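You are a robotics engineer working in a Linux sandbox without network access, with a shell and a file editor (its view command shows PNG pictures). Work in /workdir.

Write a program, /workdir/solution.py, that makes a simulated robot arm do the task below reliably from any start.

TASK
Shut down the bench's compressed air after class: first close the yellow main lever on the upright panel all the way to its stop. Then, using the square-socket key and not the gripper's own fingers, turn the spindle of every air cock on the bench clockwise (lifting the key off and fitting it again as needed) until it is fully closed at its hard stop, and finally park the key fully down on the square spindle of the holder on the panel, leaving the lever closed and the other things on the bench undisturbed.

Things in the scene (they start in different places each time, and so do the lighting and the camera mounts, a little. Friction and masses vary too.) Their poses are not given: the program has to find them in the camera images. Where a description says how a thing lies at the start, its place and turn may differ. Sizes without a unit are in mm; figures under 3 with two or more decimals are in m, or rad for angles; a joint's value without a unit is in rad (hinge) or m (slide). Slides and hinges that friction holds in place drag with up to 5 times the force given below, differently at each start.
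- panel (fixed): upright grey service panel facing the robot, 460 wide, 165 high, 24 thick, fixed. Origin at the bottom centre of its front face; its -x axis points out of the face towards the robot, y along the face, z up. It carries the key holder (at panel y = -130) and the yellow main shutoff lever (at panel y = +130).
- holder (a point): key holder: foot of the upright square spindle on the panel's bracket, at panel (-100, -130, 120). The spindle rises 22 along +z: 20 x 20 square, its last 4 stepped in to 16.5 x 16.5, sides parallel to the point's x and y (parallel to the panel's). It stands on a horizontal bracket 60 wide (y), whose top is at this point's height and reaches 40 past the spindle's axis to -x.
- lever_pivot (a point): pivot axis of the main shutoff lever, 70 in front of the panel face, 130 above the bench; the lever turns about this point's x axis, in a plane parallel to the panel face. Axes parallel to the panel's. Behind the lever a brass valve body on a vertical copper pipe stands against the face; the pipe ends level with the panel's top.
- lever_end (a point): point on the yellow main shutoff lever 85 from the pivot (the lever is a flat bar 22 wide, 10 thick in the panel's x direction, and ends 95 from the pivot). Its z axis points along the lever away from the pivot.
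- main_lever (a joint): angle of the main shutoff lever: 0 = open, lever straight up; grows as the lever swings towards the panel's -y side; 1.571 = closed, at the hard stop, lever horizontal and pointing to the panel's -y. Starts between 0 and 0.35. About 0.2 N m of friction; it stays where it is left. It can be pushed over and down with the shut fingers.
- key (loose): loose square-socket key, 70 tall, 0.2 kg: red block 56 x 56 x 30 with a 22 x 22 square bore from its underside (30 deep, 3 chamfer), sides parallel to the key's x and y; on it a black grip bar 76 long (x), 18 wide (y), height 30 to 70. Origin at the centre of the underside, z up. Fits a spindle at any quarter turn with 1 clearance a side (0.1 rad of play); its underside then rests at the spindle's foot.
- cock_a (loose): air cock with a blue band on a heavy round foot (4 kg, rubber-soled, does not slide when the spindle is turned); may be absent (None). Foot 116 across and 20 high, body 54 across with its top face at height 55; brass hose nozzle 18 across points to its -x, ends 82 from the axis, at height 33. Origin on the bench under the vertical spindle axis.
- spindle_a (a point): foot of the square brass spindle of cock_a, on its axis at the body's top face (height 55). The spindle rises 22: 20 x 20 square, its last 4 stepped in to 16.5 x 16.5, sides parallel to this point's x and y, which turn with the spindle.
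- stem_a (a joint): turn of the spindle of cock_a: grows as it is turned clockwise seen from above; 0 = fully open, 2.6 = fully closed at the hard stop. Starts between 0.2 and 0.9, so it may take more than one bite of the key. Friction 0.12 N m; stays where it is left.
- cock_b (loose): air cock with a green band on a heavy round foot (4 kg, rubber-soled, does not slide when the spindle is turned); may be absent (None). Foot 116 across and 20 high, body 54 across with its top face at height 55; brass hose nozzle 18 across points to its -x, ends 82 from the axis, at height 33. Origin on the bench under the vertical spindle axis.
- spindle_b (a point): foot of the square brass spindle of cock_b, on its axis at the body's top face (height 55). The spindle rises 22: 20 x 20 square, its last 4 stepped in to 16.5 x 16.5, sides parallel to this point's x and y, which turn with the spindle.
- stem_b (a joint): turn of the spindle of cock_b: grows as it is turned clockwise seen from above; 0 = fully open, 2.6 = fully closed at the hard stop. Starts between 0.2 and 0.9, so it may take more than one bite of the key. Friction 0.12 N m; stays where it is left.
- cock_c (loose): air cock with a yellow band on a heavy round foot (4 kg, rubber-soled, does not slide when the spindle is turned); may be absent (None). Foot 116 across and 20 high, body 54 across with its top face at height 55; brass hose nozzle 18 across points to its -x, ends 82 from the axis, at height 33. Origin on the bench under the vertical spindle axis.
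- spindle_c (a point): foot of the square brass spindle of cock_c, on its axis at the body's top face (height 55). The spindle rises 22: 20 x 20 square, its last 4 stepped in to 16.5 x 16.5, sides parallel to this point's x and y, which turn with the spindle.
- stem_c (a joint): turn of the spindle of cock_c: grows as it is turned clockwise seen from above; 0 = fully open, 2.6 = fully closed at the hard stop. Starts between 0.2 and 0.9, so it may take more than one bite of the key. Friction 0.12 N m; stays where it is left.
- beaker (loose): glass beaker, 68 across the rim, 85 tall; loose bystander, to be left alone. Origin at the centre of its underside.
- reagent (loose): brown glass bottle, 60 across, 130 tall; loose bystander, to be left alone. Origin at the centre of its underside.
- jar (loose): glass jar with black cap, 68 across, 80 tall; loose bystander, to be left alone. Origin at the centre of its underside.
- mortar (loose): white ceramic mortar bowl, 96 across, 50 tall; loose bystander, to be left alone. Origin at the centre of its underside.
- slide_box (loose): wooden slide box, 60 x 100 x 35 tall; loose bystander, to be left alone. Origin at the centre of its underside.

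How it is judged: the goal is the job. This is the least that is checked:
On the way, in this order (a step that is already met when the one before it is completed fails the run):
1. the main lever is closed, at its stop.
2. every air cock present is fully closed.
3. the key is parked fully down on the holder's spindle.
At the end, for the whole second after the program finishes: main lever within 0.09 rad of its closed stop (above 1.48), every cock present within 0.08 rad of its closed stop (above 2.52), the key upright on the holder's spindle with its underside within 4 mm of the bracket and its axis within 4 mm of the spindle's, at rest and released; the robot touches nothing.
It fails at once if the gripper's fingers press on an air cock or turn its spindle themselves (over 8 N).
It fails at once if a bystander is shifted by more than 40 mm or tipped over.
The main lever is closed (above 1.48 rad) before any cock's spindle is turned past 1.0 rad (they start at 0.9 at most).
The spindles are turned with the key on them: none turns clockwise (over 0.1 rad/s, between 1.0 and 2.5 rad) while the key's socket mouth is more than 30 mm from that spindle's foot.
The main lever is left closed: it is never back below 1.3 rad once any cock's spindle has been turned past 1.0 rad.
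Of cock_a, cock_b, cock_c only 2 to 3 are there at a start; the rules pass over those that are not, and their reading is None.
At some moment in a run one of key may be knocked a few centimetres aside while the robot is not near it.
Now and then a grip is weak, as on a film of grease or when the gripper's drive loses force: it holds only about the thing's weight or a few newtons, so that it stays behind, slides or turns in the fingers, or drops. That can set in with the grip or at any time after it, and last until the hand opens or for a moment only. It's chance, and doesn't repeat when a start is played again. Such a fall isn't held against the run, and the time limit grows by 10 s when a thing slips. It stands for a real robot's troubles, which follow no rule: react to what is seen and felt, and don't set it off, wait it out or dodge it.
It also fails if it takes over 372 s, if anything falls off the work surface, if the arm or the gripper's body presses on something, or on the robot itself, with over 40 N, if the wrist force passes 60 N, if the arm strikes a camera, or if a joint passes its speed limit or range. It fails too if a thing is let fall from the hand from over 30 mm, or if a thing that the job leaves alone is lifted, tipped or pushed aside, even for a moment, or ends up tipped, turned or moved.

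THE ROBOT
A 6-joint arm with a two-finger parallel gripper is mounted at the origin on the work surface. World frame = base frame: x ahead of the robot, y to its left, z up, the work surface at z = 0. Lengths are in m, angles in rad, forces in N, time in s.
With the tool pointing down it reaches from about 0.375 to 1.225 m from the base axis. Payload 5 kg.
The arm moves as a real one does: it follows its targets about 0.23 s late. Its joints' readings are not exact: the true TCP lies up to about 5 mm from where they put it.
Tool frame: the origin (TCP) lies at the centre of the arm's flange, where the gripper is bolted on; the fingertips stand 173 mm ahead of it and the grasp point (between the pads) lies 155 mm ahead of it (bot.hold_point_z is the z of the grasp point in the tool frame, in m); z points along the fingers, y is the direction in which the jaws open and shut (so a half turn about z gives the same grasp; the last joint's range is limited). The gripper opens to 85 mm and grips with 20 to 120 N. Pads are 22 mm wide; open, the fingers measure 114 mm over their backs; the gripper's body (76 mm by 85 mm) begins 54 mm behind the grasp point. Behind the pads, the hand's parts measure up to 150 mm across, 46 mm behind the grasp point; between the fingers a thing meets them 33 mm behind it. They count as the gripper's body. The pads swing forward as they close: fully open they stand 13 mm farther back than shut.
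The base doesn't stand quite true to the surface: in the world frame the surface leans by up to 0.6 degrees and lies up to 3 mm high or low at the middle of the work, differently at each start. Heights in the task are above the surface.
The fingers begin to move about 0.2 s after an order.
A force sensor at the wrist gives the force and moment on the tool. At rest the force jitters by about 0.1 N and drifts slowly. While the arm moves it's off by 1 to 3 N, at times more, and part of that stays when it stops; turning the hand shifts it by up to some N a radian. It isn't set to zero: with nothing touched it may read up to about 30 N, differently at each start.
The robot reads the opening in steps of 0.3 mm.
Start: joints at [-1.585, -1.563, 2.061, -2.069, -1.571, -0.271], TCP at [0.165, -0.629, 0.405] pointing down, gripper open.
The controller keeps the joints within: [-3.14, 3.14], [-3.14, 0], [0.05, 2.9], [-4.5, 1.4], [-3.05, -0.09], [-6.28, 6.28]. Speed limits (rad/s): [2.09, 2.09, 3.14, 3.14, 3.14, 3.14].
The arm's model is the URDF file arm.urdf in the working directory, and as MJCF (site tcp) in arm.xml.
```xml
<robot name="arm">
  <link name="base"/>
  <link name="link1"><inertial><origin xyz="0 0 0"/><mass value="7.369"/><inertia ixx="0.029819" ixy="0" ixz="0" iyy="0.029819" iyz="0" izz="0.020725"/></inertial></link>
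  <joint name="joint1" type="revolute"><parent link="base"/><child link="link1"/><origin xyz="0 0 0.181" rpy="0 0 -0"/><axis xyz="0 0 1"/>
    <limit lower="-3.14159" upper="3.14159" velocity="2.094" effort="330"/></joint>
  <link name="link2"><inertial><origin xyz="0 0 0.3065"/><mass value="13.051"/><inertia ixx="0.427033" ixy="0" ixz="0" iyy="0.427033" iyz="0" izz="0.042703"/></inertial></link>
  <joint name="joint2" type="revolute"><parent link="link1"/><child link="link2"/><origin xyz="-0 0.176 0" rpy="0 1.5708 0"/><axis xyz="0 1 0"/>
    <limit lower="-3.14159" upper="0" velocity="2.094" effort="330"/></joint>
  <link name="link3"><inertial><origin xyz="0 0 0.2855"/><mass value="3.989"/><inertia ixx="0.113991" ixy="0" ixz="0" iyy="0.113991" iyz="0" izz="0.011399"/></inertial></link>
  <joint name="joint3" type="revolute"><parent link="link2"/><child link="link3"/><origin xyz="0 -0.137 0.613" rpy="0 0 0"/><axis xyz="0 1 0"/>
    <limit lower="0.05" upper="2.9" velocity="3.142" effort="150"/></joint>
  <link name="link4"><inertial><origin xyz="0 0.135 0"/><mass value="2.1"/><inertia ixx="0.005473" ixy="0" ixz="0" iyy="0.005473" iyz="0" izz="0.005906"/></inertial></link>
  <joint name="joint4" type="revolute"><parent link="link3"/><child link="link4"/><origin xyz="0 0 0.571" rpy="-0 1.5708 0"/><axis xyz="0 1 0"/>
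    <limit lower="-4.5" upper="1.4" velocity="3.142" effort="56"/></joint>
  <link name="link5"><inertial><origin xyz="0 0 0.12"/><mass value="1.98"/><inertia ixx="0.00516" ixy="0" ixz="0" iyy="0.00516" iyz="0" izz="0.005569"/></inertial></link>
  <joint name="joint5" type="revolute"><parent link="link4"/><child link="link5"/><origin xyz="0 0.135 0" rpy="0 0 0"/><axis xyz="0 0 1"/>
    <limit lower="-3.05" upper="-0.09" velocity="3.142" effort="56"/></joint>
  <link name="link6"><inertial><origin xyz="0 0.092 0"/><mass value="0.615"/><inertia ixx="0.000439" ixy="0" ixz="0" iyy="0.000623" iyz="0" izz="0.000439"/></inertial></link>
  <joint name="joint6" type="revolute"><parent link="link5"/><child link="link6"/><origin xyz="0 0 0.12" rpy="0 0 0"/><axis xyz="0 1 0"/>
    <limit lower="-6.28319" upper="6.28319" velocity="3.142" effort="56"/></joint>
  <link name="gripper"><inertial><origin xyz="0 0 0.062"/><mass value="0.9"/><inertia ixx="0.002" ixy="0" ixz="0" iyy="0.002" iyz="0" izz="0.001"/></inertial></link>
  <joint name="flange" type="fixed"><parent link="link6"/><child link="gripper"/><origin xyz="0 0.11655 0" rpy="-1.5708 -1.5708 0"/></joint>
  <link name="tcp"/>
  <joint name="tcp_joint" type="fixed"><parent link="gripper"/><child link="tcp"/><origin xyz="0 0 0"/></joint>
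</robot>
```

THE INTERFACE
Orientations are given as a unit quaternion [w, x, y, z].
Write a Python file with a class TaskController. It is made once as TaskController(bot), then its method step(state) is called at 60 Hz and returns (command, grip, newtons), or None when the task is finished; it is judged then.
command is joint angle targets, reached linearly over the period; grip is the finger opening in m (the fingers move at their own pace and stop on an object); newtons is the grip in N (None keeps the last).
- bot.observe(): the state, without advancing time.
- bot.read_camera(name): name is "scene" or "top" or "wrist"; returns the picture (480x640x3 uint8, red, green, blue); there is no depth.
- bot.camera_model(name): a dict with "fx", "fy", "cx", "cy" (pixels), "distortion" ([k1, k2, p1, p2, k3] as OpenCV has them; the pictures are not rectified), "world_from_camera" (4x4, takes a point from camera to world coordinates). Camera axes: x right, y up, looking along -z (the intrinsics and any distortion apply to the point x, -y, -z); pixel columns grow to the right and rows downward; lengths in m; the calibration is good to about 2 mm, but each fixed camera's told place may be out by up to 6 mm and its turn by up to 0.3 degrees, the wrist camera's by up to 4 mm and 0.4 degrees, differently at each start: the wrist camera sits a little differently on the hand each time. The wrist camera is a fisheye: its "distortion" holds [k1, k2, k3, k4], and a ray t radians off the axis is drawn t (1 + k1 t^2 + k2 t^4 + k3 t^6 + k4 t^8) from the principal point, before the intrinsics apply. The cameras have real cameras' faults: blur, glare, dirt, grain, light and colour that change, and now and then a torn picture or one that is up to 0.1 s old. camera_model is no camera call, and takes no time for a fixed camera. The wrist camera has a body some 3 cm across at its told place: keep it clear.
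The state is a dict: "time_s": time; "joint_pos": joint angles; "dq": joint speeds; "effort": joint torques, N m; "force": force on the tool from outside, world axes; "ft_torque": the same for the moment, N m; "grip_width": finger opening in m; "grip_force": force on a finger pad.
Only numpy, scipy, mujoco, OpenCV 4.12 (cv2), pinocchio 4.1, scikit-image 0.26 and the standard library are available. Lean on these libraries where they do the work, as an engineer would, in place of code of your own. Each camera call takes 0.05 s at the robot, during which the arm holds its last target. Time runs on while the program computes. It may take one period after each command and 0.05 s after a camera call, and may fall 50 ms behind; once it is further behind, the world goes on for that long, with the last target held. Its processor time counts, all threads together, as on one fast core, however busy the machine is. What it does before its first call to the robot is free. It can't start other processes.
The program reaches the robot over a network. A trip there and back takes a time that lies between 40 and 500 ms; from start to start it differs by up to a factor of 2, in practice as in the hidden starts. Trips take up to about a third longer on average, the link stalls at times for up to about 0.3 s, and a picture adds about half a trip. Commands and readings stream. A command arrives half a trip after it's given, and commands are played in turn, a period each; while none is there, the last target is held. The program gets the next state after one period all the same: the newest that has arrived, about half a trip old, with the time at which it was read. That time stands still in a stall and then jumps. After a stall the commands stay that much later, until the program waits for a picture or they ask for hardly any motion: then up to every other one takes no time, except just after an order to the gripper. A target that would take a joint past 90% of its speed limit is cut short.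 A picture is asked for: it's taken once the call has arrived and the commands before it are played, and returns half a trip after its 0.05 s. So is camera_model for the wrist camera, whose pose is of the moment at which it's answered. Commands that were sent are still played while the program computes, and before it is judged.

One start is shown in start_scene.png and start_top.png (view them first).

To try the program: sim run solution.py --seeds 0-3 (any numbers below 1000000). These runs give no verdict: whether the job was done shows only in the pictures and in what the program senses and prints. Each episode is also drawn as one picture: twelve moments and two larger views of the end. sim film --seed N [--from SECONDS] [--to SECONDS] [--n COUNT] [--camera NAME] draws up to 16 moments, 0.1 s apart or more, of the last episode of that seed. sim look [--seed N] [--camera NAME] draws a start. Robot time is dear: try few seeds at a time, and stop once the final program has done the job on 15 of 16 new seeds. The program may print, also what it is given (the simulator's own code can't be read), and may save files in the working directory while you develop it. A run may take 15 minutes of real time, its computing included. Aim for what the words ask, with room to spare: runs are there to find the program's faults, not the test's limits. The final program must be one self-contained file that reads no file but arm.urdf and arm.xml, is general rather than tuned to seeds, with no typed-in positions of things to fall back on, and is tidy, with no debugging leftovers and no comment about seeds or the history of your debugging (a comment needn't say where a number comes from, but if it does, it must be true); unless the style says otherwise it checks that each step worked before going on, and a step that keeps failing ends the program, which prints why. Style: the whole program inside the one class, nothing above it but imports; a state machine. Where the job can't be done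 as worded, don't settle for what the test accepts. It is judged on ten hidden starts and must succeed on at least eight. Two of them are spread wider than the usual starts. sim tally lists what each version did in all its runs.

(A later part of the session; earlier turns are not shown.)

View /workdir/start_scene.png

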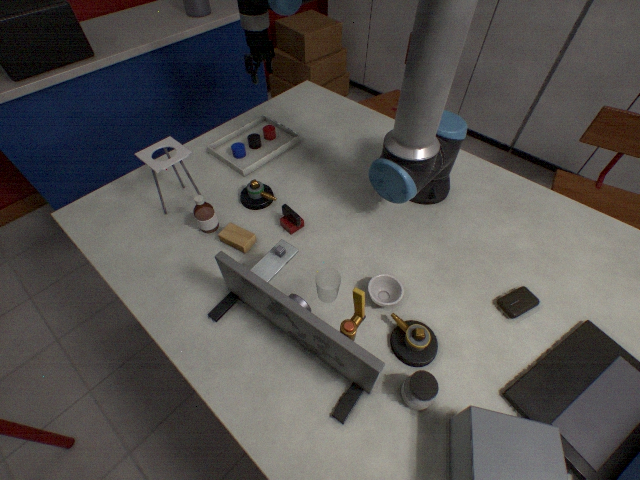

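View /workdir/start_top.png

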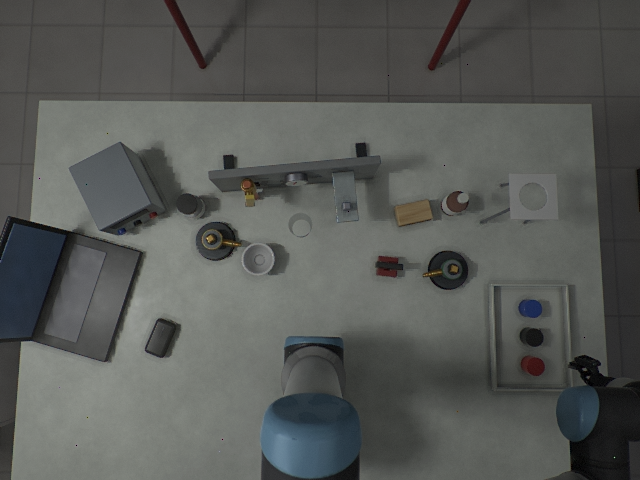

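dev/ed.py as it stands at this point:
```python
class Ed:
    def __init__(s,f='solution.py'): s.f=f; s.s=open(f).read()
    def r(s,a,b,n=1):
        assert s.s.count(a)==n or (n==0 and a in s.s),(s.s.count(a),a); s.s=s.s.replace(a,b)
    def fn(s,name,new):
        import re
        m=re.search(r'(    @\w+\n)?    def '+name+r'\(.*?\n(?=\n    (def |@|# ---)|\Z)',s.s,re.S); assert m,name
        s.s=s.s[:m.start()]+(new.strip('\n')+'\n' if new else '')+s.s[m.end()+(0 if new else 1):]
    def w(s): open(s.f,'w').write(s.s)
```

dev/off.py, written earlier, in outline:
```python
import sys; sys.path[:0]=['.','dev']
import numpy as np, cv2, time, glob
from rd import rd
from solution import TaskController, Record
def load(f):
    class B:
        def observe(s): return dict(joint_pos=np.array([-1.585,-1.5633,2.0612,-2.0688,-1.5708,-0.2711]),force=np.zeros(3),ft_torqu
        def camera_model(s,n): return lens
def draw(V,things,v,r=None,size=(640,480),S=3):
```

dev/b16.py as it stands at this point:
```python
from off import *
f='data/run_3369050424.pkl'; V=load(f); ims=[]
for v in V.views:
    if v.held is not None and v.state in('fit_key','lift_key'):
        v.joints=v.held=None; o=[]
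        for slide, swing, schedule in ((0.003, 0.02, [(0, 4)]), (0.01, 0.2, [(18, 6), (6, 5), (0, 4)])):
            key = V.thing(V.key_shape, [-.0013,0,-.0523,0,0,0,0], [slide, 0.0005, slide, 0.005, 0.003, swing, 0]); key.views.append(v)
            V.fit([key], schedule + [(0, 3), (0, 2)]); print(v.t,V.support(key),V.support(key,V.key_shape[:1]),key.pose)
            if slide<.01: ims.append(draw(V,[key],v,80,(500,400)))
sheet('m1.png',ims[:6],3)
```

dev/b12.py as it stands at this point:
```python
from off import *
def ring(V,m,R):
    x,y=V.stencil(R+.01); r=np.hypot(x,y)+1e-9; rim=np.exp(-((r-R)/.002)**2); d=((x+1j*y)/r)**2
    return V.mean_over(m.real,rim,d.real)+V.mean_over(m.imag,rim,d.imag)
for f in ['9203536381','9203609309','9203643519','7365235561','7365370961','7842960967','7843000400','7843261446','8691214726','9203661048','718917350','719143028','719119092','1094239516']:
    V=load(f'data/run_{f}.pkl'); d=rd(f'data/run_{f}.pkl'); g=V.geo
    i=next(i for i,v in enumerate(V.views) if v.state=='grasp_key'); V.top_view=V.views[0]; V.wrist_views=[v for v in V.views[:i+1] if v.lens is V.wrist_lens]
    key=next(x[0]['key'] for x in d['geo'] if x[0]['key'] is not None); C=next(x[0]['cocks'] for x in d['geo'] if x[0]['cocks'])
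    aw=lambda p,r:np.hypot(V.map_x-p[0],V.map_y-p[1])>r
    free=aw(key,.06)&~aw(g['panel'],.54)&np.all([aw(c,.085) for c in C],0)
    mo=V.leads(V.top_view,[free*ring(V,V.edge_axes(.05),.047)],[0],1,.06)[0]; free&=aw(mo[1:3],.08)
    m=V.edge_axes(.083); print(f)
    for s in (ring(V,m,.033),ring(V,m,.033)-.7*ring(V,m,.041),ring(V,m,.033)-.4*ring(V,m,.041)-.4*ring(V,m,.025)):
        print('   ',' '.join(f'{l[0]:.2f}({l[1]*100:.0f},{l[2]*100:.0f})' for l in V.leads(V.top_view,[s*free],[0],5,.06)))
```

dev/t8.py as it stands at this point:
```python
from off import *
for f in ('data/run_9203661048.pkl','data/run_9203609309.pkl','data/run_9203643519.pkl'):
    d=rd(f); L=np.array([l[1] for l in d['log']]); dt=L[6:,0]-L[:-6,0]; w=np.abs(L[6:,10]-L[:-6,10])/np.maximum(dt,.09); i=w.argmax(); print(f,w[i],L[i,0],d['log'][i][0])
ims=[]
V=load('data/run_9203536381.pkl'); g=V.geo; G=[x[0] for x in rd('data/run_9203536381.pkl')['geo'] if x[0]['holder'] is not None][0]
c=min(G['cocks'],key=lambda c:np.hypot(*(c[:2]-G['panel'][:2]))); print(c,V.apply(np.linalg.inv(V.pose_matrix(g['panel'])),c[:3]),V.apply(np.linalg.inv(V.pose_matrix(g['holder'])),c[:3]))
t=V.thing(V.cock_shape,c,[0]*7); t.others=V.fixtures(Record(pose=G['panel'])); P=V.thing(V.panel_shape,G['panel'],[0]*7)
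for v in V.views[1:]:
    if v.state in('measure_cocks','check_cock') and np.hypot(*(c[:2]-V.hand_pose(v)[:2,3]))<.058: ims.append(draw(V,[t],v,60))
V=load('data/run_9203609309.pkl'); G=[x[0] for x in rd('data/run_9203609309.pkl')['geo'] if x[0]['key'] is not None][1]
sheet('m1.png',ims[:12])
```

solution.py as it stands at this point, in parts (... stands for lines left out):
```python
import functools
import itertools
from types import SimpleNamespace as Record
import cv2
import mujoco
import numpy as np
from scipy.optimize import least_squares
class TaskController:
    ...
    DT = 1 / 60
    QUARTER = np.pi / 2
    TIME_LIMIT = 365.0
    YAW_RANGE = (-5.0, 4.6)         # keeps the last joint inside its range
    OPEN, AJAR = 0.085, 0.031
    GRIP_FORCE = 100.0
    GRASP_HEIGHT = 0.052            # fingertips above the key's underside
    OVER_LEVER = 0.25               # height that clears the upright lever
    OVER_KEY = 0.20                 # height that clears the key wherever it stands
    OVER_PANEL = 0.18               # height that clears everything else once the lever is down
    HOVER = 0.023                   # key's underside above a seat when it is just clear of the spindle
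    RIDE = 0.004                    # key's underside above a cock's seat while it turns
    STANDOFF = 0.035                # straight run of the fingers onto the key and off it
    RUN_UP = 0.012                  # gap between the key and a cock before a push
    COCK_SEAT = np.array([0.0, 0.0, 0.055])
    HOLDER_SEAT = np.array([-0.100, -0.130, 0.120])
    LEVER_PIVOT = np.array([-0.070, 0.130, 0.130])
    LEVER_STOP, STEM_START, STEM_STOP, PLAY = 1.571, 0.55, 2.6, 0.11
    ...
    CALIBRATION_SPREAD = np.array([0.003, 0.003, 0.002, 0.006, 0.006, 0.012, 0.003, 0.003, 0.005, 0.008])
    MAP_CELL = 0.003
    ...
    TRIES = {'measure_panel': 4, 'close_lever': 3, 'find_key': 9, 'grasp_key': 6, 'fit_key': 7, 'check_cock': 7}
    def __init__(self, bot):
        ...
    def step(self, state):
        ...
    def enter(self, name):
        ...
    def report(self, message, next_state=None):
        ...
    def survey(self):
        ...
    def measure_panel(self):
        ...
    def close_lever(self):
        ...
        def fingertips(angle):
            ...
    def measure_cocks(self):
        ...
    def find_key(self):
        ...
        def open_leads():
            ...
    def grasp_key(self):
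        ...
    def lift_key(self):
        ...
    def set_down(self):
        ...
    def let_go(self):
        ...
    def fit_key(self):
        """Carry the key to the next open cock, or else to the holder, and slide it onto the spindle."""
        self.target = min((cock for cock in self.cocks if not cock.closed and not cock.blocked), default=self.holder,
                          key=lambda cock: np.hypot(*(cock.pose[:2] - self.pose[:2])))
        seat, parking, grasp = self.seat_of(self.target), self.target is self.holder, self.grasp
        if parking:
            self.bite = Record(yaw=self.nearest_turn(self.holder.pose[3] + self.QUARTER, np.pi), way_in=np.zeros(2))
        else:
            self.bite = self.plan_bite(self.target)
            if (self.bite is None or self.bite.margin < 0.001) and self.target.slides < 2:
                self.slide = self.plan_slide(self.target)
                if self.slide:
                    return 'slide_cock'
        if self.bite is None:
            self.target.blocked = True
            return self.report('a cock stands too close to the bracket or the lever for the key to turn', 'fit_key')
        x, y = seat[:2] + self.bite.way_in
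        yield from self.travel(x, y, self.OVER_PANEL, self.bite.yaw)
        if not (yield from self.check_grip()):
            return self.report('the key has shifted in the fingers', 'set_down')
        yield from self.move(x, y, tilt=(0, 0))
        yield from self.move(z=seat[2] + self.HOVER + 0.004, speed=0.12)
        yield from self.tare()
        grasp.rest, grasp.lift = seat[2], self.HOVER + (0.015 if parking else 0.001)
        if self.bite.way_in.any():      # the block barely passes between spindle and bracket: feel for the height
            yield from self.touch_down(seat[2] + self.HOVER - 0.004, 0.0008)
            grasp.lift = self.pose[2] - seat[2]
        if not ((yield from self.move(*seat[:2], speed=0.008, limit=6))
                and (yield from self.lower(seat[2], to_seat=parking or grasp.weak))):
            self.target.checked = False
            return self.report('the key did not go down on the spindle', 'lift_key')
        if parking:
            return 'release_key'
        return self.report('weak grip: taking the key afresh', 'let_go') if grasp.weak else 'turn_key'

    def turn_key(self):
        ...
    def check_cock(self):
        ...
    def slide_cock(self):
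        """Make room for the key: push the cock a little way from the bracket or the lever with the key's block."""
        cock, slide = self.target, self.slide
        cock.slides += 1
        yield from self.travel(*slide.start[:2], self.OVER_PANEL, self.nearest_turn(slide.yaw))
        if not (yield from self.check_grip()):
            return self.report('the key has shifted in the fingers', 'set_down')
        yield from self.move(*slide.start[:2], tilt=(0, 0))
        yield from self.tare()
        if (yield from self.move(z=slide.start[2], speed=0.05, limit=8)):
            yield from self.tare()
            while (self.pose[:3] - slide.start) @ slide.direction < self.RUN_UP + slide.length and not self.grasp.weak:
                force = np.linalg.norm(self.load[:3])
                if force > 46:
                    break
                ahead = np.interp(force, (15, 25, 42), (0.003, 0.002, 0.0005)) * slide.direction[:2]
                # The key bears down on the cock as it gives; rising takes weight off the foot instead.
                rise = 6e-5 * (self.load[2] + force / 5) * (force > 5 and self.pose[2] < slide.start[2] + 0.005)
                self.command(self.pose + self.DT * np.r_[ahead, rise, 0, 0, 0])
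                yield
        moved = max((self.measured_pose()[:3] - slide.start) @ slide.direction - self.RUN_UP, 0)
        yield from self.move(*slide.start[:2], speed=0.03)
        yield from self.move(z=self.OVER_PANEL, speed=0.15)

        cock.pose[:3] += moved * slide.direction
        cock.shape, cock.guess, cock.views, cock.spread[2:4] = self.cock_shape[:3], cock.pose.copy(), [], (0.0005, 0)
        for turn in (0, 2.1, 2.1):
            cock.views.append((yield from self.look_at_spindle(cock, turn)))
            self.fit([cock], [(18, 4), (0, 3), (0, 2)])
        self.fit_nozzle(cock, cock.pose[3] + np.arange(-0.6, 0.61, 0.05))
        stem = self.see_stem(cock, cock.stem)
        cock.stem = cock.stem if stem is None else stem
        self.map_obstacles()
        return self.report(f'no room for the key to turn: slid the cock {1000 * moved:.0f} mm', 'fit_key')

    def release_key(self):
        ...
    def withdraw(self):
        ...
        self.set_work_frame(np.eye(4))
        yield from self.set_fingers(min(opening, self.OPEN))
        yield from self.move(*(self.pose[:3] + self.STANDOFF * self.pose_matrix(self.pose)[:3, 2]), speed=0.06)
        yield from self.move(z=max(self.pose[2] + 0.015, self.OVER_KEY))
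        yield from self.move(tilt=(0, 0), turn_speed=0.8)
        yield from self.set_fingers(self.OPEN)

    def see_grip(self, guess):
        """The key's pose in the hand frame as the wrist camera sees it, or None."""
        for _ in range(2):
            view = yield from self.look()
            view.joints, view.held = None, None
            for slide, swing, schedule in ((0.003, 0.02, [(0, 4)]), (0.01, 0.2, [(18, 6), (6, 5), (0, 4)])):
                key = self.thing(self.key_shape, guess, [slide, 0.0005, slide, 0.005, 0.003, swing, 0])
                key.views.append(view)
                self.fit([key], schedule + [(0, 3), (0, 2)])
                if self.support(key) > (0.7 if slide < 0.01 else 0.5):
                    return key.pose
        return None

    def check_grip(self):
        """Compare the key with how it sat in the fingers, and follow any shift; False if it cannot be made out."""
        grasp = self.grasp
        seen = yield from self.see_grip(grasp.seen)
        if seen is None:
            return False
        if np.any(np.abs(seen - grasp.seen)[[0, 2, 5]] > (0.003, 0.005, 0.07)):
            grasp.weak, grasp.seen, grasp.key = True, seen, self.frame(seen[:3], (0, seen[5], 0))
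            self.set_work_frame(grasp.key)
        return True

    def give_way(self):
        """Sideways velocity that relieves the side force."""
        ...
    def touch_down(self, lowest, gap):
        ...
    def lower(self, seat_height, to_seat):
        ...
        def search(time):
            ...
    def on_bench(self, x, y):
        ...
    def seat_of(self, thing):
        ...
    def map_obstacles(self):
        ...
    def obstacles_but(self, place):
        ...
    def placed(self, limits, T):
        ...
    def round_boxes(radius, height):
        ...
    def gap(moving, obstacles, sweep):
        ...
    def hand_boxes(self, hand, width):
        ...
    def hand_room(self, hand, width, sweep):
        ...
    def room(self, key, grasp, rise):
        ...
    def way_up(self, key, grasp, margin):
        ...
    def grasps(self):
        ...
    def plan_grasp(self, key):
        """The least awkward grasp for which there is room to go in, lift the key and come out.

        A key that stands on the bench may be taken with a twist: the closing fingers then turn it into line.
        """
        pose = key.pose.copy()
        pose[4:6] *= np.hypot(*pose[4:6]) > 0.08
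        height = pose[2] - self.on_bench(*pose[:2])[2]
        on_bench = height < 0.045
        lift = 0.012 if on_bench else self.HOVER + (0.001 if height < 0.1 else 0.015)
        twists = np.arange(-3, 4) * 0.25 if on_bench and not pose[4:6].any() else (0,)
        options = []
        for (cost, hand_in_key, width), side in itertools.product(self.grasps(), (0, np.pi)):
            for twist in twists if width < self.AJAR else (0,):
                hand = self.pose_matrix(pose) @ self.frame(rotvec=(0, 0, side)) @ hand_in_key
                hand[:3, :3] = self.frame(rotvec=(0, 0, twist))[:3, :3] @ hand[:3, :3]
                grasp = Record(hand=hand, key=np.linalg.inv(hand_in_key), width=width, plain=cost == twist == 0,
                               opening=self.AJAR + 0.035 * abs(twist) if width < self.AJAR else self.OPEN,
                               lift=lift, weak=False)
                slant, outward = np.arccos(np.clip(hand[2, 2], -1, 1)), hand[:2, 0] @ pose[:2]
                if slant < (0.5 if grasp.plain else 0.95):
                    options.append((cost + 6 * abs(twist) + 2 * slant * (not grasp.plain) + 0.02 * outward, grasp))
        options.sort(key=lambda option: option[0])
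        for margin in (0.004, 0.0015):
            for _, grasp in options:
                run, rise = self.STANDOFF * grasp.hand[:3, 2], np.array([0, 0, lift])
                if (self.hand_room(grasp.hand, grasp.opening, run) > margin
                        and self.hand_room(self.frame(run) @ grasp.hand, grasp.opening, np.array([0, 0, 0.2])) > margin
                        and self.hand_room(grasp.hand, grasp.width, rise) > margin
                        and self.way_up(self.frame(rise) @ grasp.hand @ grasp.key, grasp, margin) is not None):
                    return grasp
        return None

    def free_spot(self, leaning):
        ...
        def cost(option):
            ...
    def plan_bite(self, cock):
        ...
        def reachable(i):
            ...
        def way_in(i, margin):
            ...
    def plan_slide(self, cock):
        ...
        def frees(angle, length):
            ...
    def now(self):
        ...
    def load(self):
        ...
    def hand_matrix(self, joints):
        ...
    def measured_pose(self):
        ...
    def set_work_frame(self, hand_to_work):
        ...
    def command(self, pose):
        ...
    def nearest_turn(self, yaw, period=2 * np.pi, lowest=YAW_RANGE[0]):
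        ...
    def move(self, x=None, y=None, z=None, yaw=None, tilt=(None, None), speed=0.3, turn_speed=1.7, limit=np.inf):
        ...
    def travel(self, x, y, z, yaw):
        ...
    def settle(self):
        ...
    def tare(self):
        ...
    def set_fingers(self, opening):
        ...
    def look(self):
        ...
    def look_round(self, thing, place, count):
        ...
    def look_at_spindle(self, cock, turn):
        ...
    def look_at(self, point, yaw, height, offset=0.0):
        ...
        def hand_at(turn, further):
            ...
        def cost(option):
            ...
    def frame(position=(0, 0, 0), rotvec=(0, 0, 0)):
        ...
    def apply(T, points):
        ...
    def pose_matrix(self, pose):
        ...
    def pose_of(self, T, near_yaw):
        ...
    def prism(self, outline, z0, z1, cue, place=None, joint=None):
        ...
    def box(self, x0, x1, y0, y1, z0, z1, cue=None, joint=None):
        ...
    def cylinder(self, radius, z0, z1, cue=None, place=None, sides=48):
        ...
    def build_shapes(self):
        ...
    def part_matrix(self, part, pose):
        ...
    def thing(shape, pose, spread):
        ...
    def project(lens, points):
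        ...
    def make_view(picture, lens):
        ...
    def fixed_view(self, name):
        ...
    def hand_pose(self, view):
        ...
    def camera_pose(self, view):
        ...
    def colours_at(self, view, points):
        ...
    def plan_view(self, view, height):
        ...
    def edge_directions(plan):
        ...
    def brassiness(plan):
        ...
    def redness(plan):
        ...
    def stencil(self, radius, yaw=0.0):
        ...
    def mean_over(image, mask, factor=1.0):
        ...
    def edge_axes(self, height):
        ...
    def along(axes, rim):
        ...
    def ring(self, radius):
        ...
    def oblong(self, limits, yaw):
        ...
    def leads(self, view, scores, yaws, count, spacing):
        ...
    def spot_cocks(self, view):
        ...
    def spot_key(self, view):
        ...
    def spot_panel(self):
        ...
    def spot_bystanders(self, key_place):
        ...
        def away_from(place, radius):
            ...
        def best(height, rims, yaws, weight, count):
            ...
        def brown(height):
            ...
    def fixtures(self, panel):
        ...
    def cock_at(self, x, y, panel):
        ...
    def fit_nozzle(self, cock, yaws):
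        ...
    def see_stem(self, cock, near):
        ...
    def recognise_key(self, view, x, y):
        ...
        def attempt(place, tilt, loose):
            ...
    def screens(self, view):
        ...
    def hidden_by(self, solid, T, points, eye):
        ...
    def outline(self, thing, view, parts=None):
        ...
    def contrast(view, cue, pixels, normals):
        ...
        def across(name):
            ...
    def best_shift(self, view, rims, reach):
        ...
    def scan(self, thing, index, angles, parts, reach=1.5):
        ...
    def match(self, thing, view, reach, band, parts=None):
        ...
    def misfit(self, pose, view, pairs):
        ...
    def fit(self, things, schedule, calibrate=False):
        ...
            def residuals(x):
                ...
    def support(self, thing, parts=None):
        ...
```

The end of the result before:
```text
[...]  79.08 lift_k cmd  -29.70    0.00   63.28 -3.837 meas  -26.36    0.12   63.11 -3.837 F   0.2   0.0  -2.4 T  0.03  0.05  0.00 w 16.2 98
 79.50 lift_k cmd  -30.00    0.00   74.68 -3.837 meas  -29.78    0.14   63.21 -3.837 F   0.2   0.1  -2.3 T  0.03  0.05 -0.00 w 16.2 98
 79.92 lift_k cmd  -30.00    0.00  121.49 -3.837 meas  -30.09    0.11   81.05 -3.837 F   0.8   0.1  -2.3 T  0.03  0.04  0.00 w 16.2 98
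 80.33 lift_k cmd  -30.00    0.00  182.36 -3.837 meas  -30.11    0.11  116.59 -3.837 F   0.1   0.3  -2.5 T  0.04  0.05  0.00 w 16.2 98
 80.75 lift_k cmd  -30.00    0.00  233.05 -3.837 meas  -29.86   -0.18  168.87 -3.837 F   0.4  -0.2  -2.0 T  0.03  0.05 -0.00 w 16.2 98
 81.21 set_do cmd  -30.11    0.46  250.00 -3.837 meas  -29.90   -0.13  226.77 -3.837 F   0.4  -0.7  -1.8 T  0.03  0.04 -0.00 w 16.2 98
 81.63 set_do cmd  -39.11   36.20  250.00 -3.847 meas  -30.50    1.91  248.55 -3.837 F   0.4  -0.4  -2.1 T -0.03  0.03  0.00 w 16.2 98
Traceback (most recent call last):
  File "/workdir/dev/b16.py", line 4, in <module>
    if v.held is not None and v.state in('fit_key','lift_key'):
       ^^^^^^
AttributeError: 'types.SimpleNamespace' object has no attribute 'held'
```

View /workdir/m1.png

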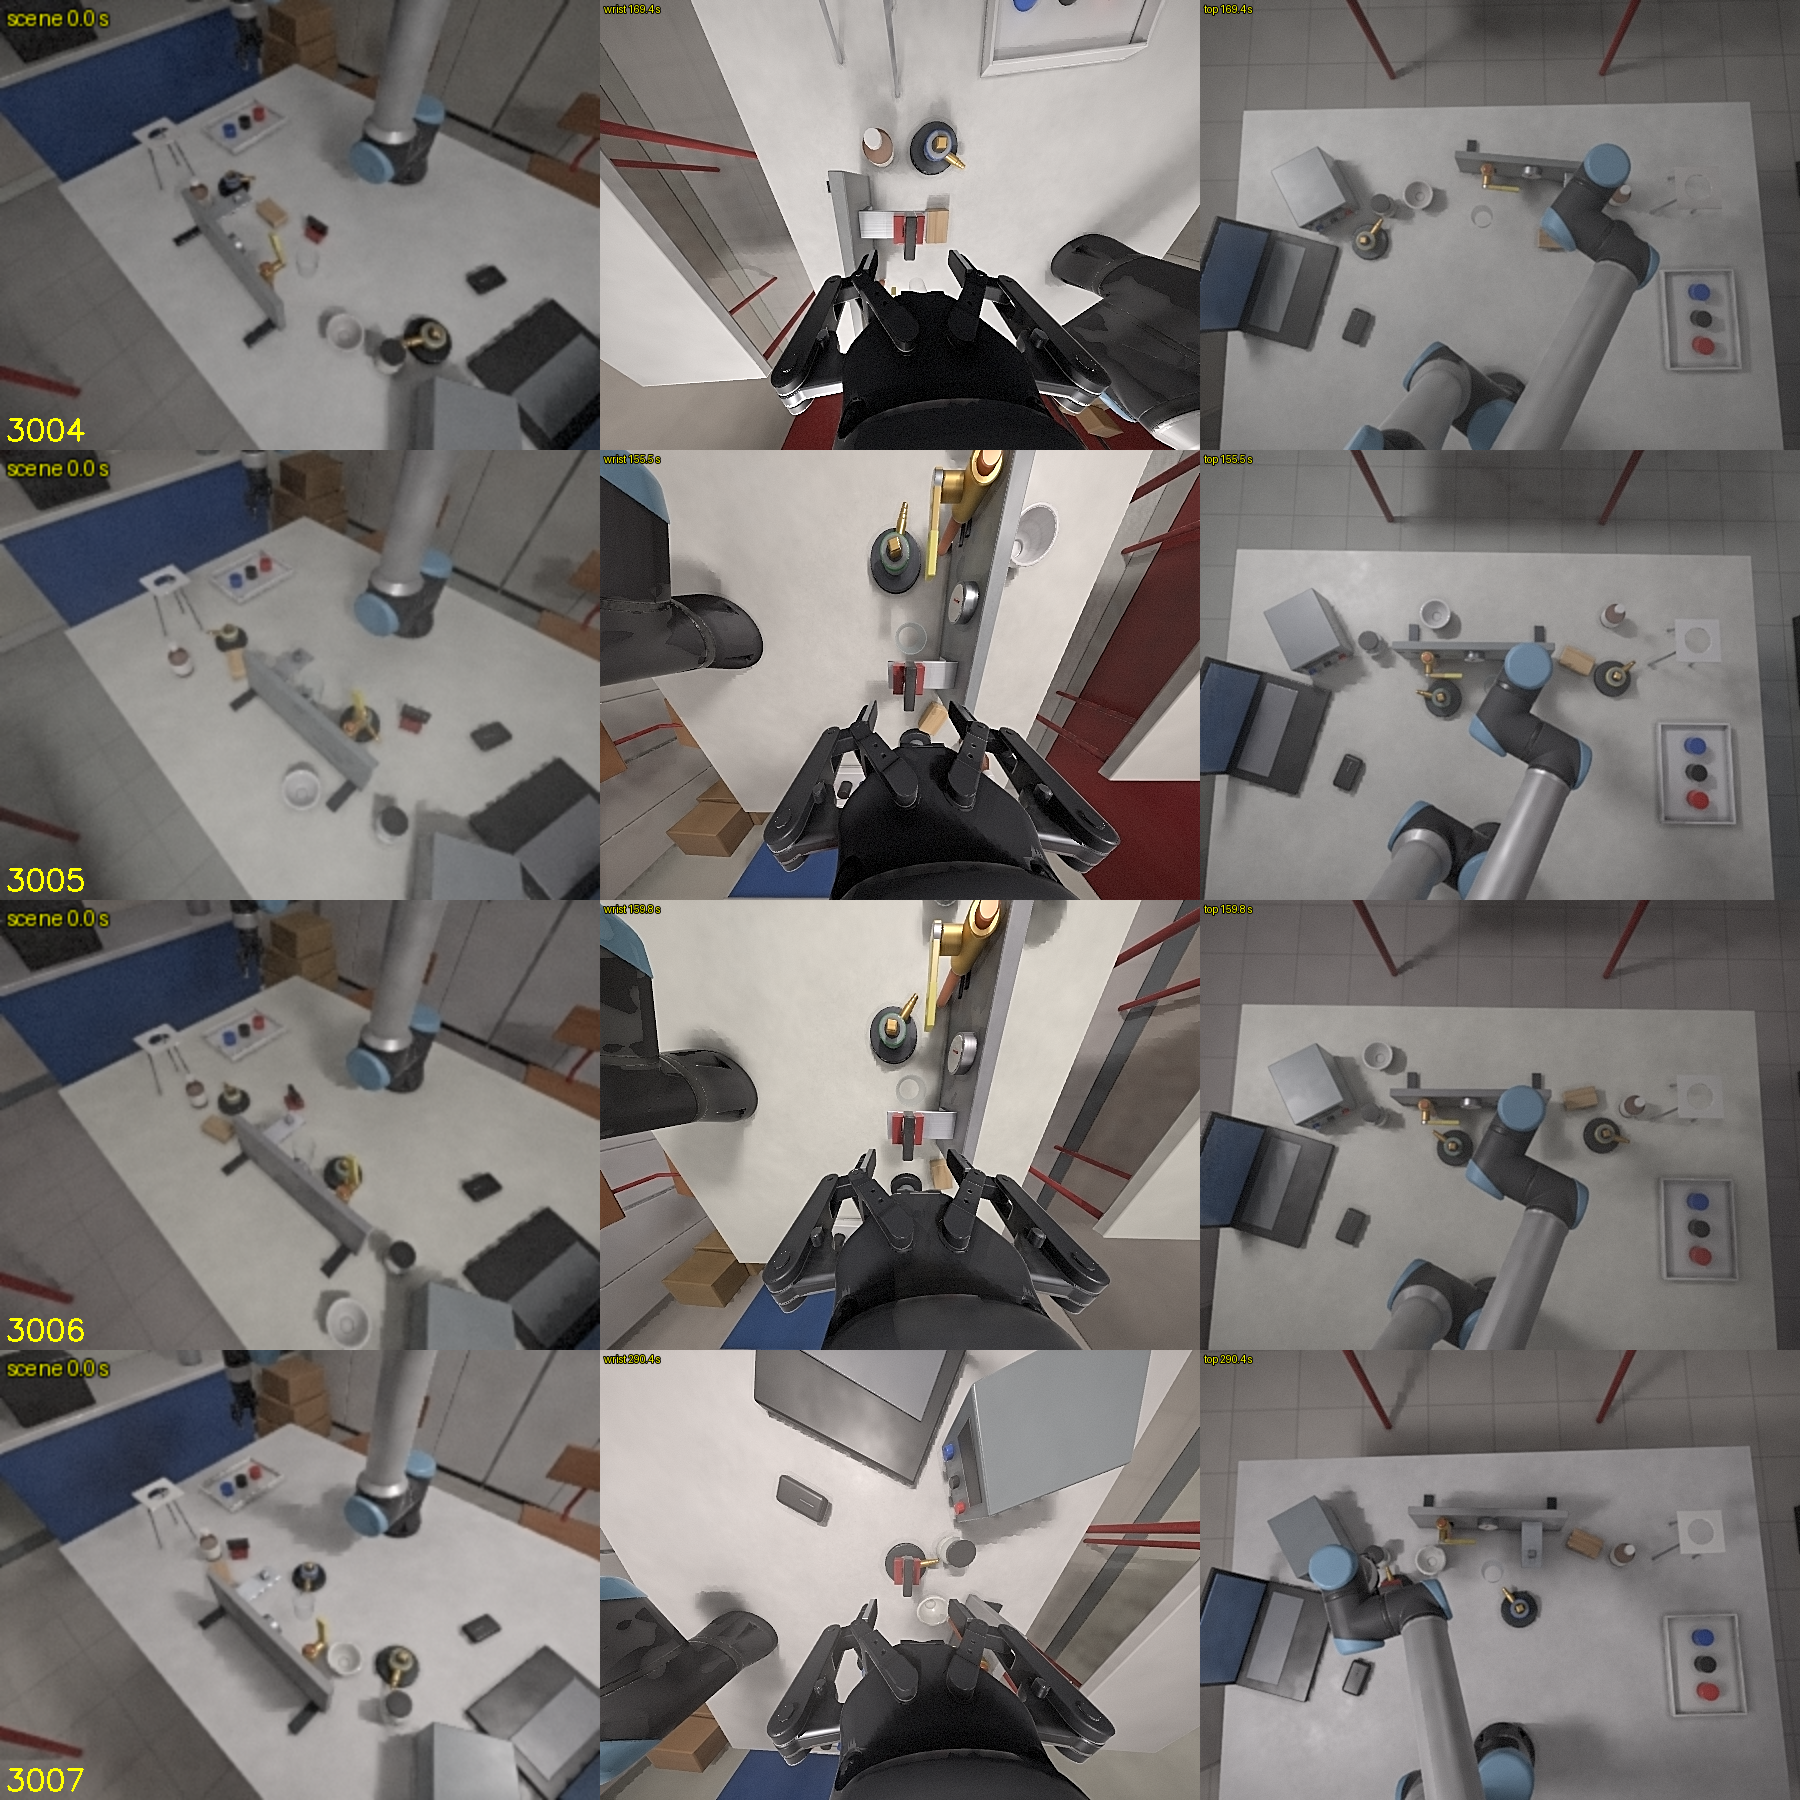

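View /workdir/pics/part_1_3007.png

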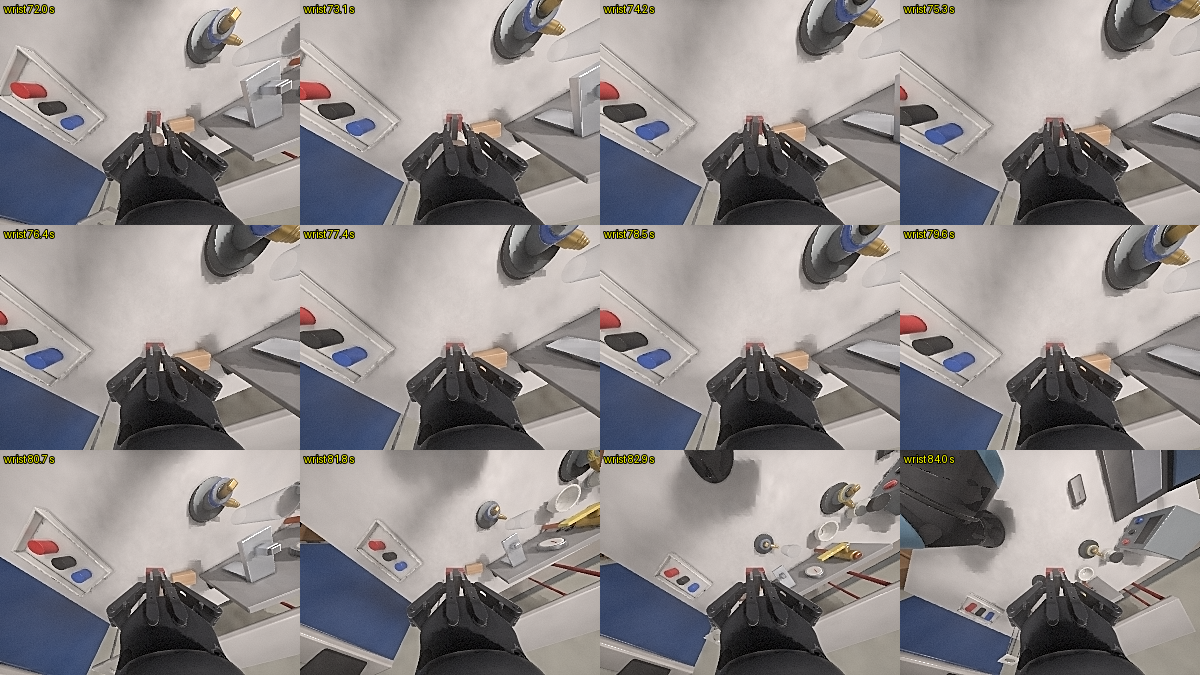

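```bash
cd /workdir && sed -i "s/if v.held is not None and/if getattr(v,'held',None) is not None and/" dev/b16.py && cat >> dev/b16.py <<'E'
d=rd(f); g=V.geo; V=load(f)
i=next(i for i,v in enumerate(V.views) if v.state=='grasp_key'); V.top_view=V.views[0]; V.wrist_views=[v for v in V.views[:i+1] if v.lens is V.wrist_lens]
V.panel=V.thing(V.panel_shape,g['panel'],[0]*7); V.holder=V.panel; V.cocks=[Record(pose=c) for c in g['cocks']]; V.map_obstacles()
key=next(x[0]['key'] for x in d['geo'] if x[0]['key'] is not None); B=V.spot_bystanders(key[:3]); print(key,[b[0][0] for b in B],V.spot_key(V.top_view)[0])
ims=ims[:6]
for v in [v for v in V.views if v.lens is V.wrist_lens and v.t<115]:
    if np.hypot(*(V.camera_pose(v)[:2,3]-key[:2]))<.25:
        st=np.arange(-.1,.1,.0005); x,y=np.meshgrid(st,np.arange(-.125,.125,.0005),indexing='ij'); im=(V.colours_at(v,np.stack([x+key[0]+.03,y+key[1],0*x+.03],-1))*170).clip(0,255).astype('uint8')[...,::-1].copy()
        ims.append(cv2.putText(im,str(round(v.t)),(5,25),0,.8,(0,255,255),2))
sheet('m1.png',ims[:15],3)
E
python dev/b16.py
```

View /workdir/m1.png

```text
117.3333 0.7758620689655172 0.7659574468085106 [-0.0017  0.0001 -0.0525  0.0003 -0.0008 -0.0046  0.    ]
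117.3333 0.8275862068965517 0.7659574468085106 [-0.0006  0.0001 -0.0526  0.0005 -0.0004 -0.0324  0.    ]
121.925 0.5086206896551724 0.4782608695652174 [-0.002   0.     -0.0533  0.0005 -0.0005 -0.0021  0.    ]
121.925 0.4491525423728814 0.3958333333333333 [ 0.      0.0001 -0.0553 -0.0005 -0.0003 -0.0626  0.    ]
122.2417 0.4827586206896552 0.45652173913043476 [-0.0019  0.     -0.0533  0.0006 -0.0005 -0.0022  0.    ]
122.2417 0.4789915966386555 0.3877551020408163 [ 0.0008  0.0001 -0.056  -0.001  -0.0003 -0.0851  0.    ]
169.8417 0.7692307692307693 0.7659574468085106 [-0.0014  0.0001 -0.0525  0.0004 -0.0007 -0.0086  0.    ]
169.8417 0.8151260504201681 0.7708333333333334 [-0.0004  0.0001 -0.0526  0.0004 -0.0003 -0.0342  0.    ]
174.2 0.5084745762711864 0.46808510638297873 [-0.0018  0.     -0.0534  0.0007 -0.0005 -0.0015  0.    ]
174.2 0.4491525423728814 0.3958333333333333 [ 0.0001  0.0001 -0.0553 -0.0008 -0.0003 -0.0597  0.    ]
174.525 0.5 0.48936170212765956 [-0.0018  0.     -0.0534  0.0006 -0.0005 -0.0014  0.    ]
174.525 0.4745762711864407 0.4583333333333333 [-0.0007  0.     -0.0546 -0.0001 -0.0003 -0.0375  0.    ]
[ 0.5326 -0.3502  0.0014  2.4411  0.0015 -0.0006  0.    ] [array([0.593, 0.21 , 0.026]), array([ 0.635 , -0.276 ,  0.0199]), array([ 0.593 , -0.381 ,  0.0679]), array([0.605, 0.372, 0.043]), array([0.548 , 0.018 , 0.0443])] [ 0.9247  0.518  -0.318   2.4435]
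```

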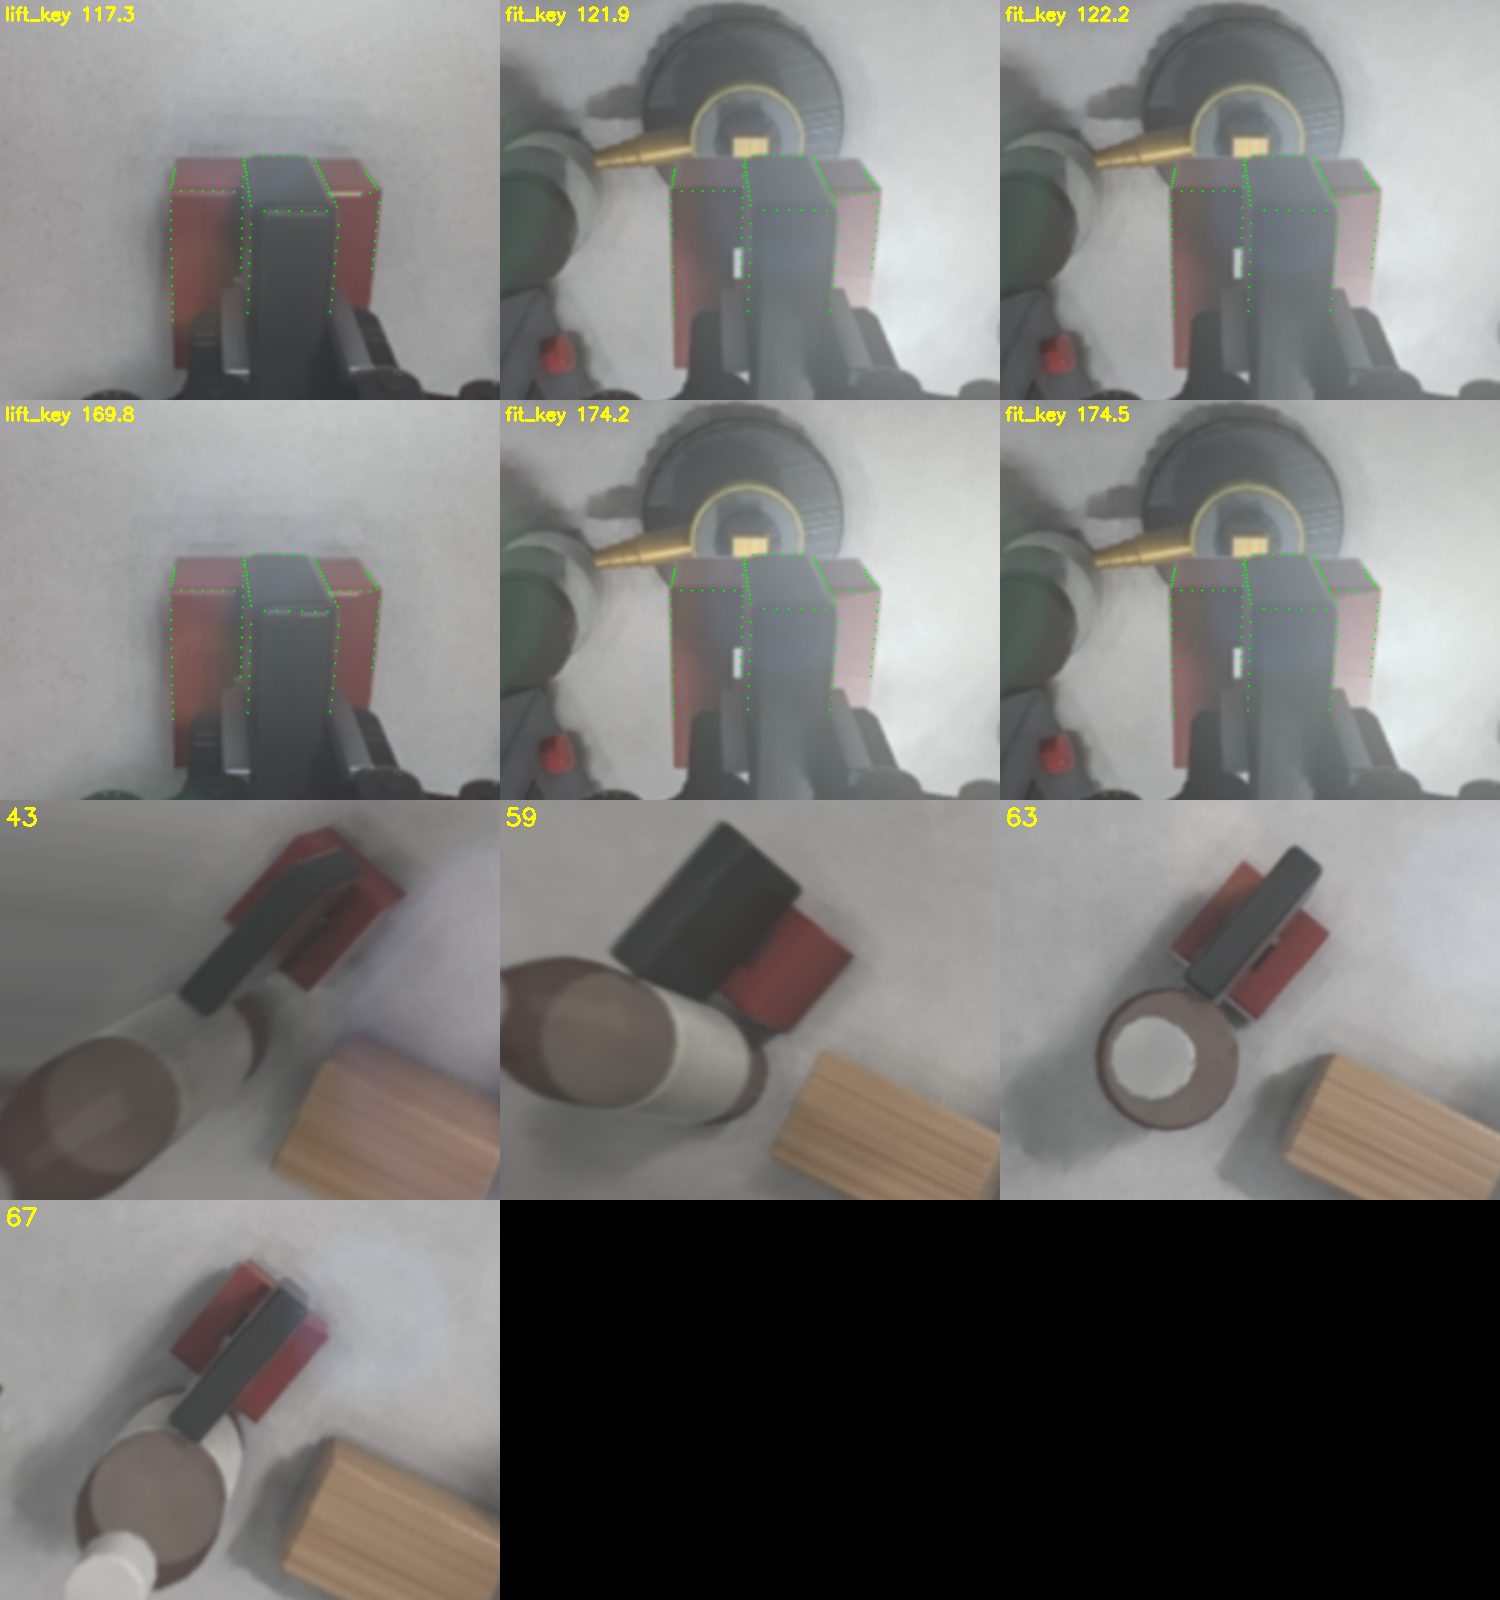

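```bash
cd /workdir && cat > dev/e33.py <<'E'
from ed import Ed
e=Ed()
e.fn('see_grip','''
    def see_grip(self, guess):
        """The key's pose in the hand frame as the wrist camera sees it, or None.

        Glare can wash out half of its edges, so a pose far from the guess counts only if it fits clearly better.
        """
        def attempt(slide, swing, schedule, handicap):
            key = self.thing(self.key_shape, guess, [slide, 0.0005, slide, 0.005, 0.003, swing, 0])
            key.views.append(view)
            self.fit([key], schedule + [(0, 4), (0, 3), (0, 2)])
            return self.support(key) - handicap, key.pose

        for _ in range(2):
            view = yield from self.look()
            view.joints, view.held = None, None
            score, pose = max(attempt(0.003, 0.02, [], 0), attempt(0.01, 0.2, [(18, 6), (6, 5)], 0.12),
                              key=lambda fit: fit[0])
            if score > 0.3:
                return pose
        return None
''')
e.r("""        if not (yield from self.check_grip()):
            return self.report('the key has shifted in the fingers', 'set_down')
        yield from self.move(x, y, tilt""","""        if grasp.misses > 1 or not (yield from self.check_grip()):
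            return self.report('the key may have shifted in the fingers', 'set_down')
        yield from self.move(x, y, tilt""")
e.r("self.report('the key has shifted in the fingers'","self.report('the key may have shifted in the fingers'")
e.r("            self.target.checked = False\n","            self.target.checked, grasp.misses = False, grasp.misses + 1\n")
e.r("lift=lift, weak=False)","lift=lift, weak=False, misses=0)")
e.w()
E
python dev/e33.py; cat > dev/b17.py <<'E'
from off import *
from multiprocessing import Pool
S=[(0,0,0),(.005,0,0),(-.005,0,0),(.012,0,0),(0,.008,0),(0,.015,0),(0,-.008,0),(.008,0,-.15),(-.008,0,.15),(.016,.005,-.3)]
def f(fn):
    V=load(fn); out=[]
    vs=[v for v in V.views if getattr(v,'held',None) is not None and v.state in('fit_key','lift_key') and abs(v.held[2,3]+.052)<.004 and abs(v.width-.016)<.002]
    for v in vs[:8]:
        true=np.r_[v.held[:3,3],0,0,0,0]
        def look(v=v):
            return v; yield
        V.look=look; row=[]
        for dx,dz,sw in S:
            g=true+(dx,0,dz,0,0,sw,0)
            try: next(V.see_grip(g))
            except StopIteration as e: p=e.value
            row.append((2,9) if p is None else (np.any(np.abs(p-g)[[0,2,5]]>(.003,.005,.07)),abs(p[0]-true[0])*1e3))
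        out.append(row)
    return out
F=[f'data/run_{x}.pkl' for x in ('3369050424','1093829848','1093831693','1094239516','718917350','719119092','9203609309','9203643519','9203661048')]
with Pool(4) as p: R=np.array(sum(p.map(f,F),[]),float)
print(len(R))
for i,s in enumerate(S): print(s,'flagged',(R[:,i,0]==1).mean().round(2),'none',(R[:,i,0]==2).mean().round(2),'x err mm',np.percentile(R[:,i,1],[50,90,100]).round(1))
E
python dev/b17.py
```

```text
66
(0, 0, 0) flagged 0.0 none 0.0 x err mm [0.8 1.3 1.6]
(0.005, 0, 0) flagged 0.85 none 0.0 x err mm [1.5 3.5 5.1]
(-0.005, 0, 0) flagged 0.64 none 0.0 x err mm [1.7 4.  4.7]
(0.012, 0, 0) flagged 0.94 none 0.0 x err mm [ 1.3  2.3 10.8]
(0, 0.008, 0) flagged 0.7 none 0.0 x err mm [0.7 1.4 1.9]
(0, 0.015, 0) flagged 0.65 none 0.0 x err mm [1.2 2.8 6. ]
(0, -0.008, 0) flagged 0.27 none 0.0 x err mm [1.5 1.9 3.5]
(0.008, 0, -0.15) flagged 0.2 none 0.0 x err mm [6.1 7.  9. ]
(-0.008, 0, 0.15) flagged 0.67 none 0.0 x err mm [2.6 8.1 9.1]
(0.016, 0.005, -0.3) flagged 0.48 none 0.0 x err mm [13.4 14.2 14.7]
```

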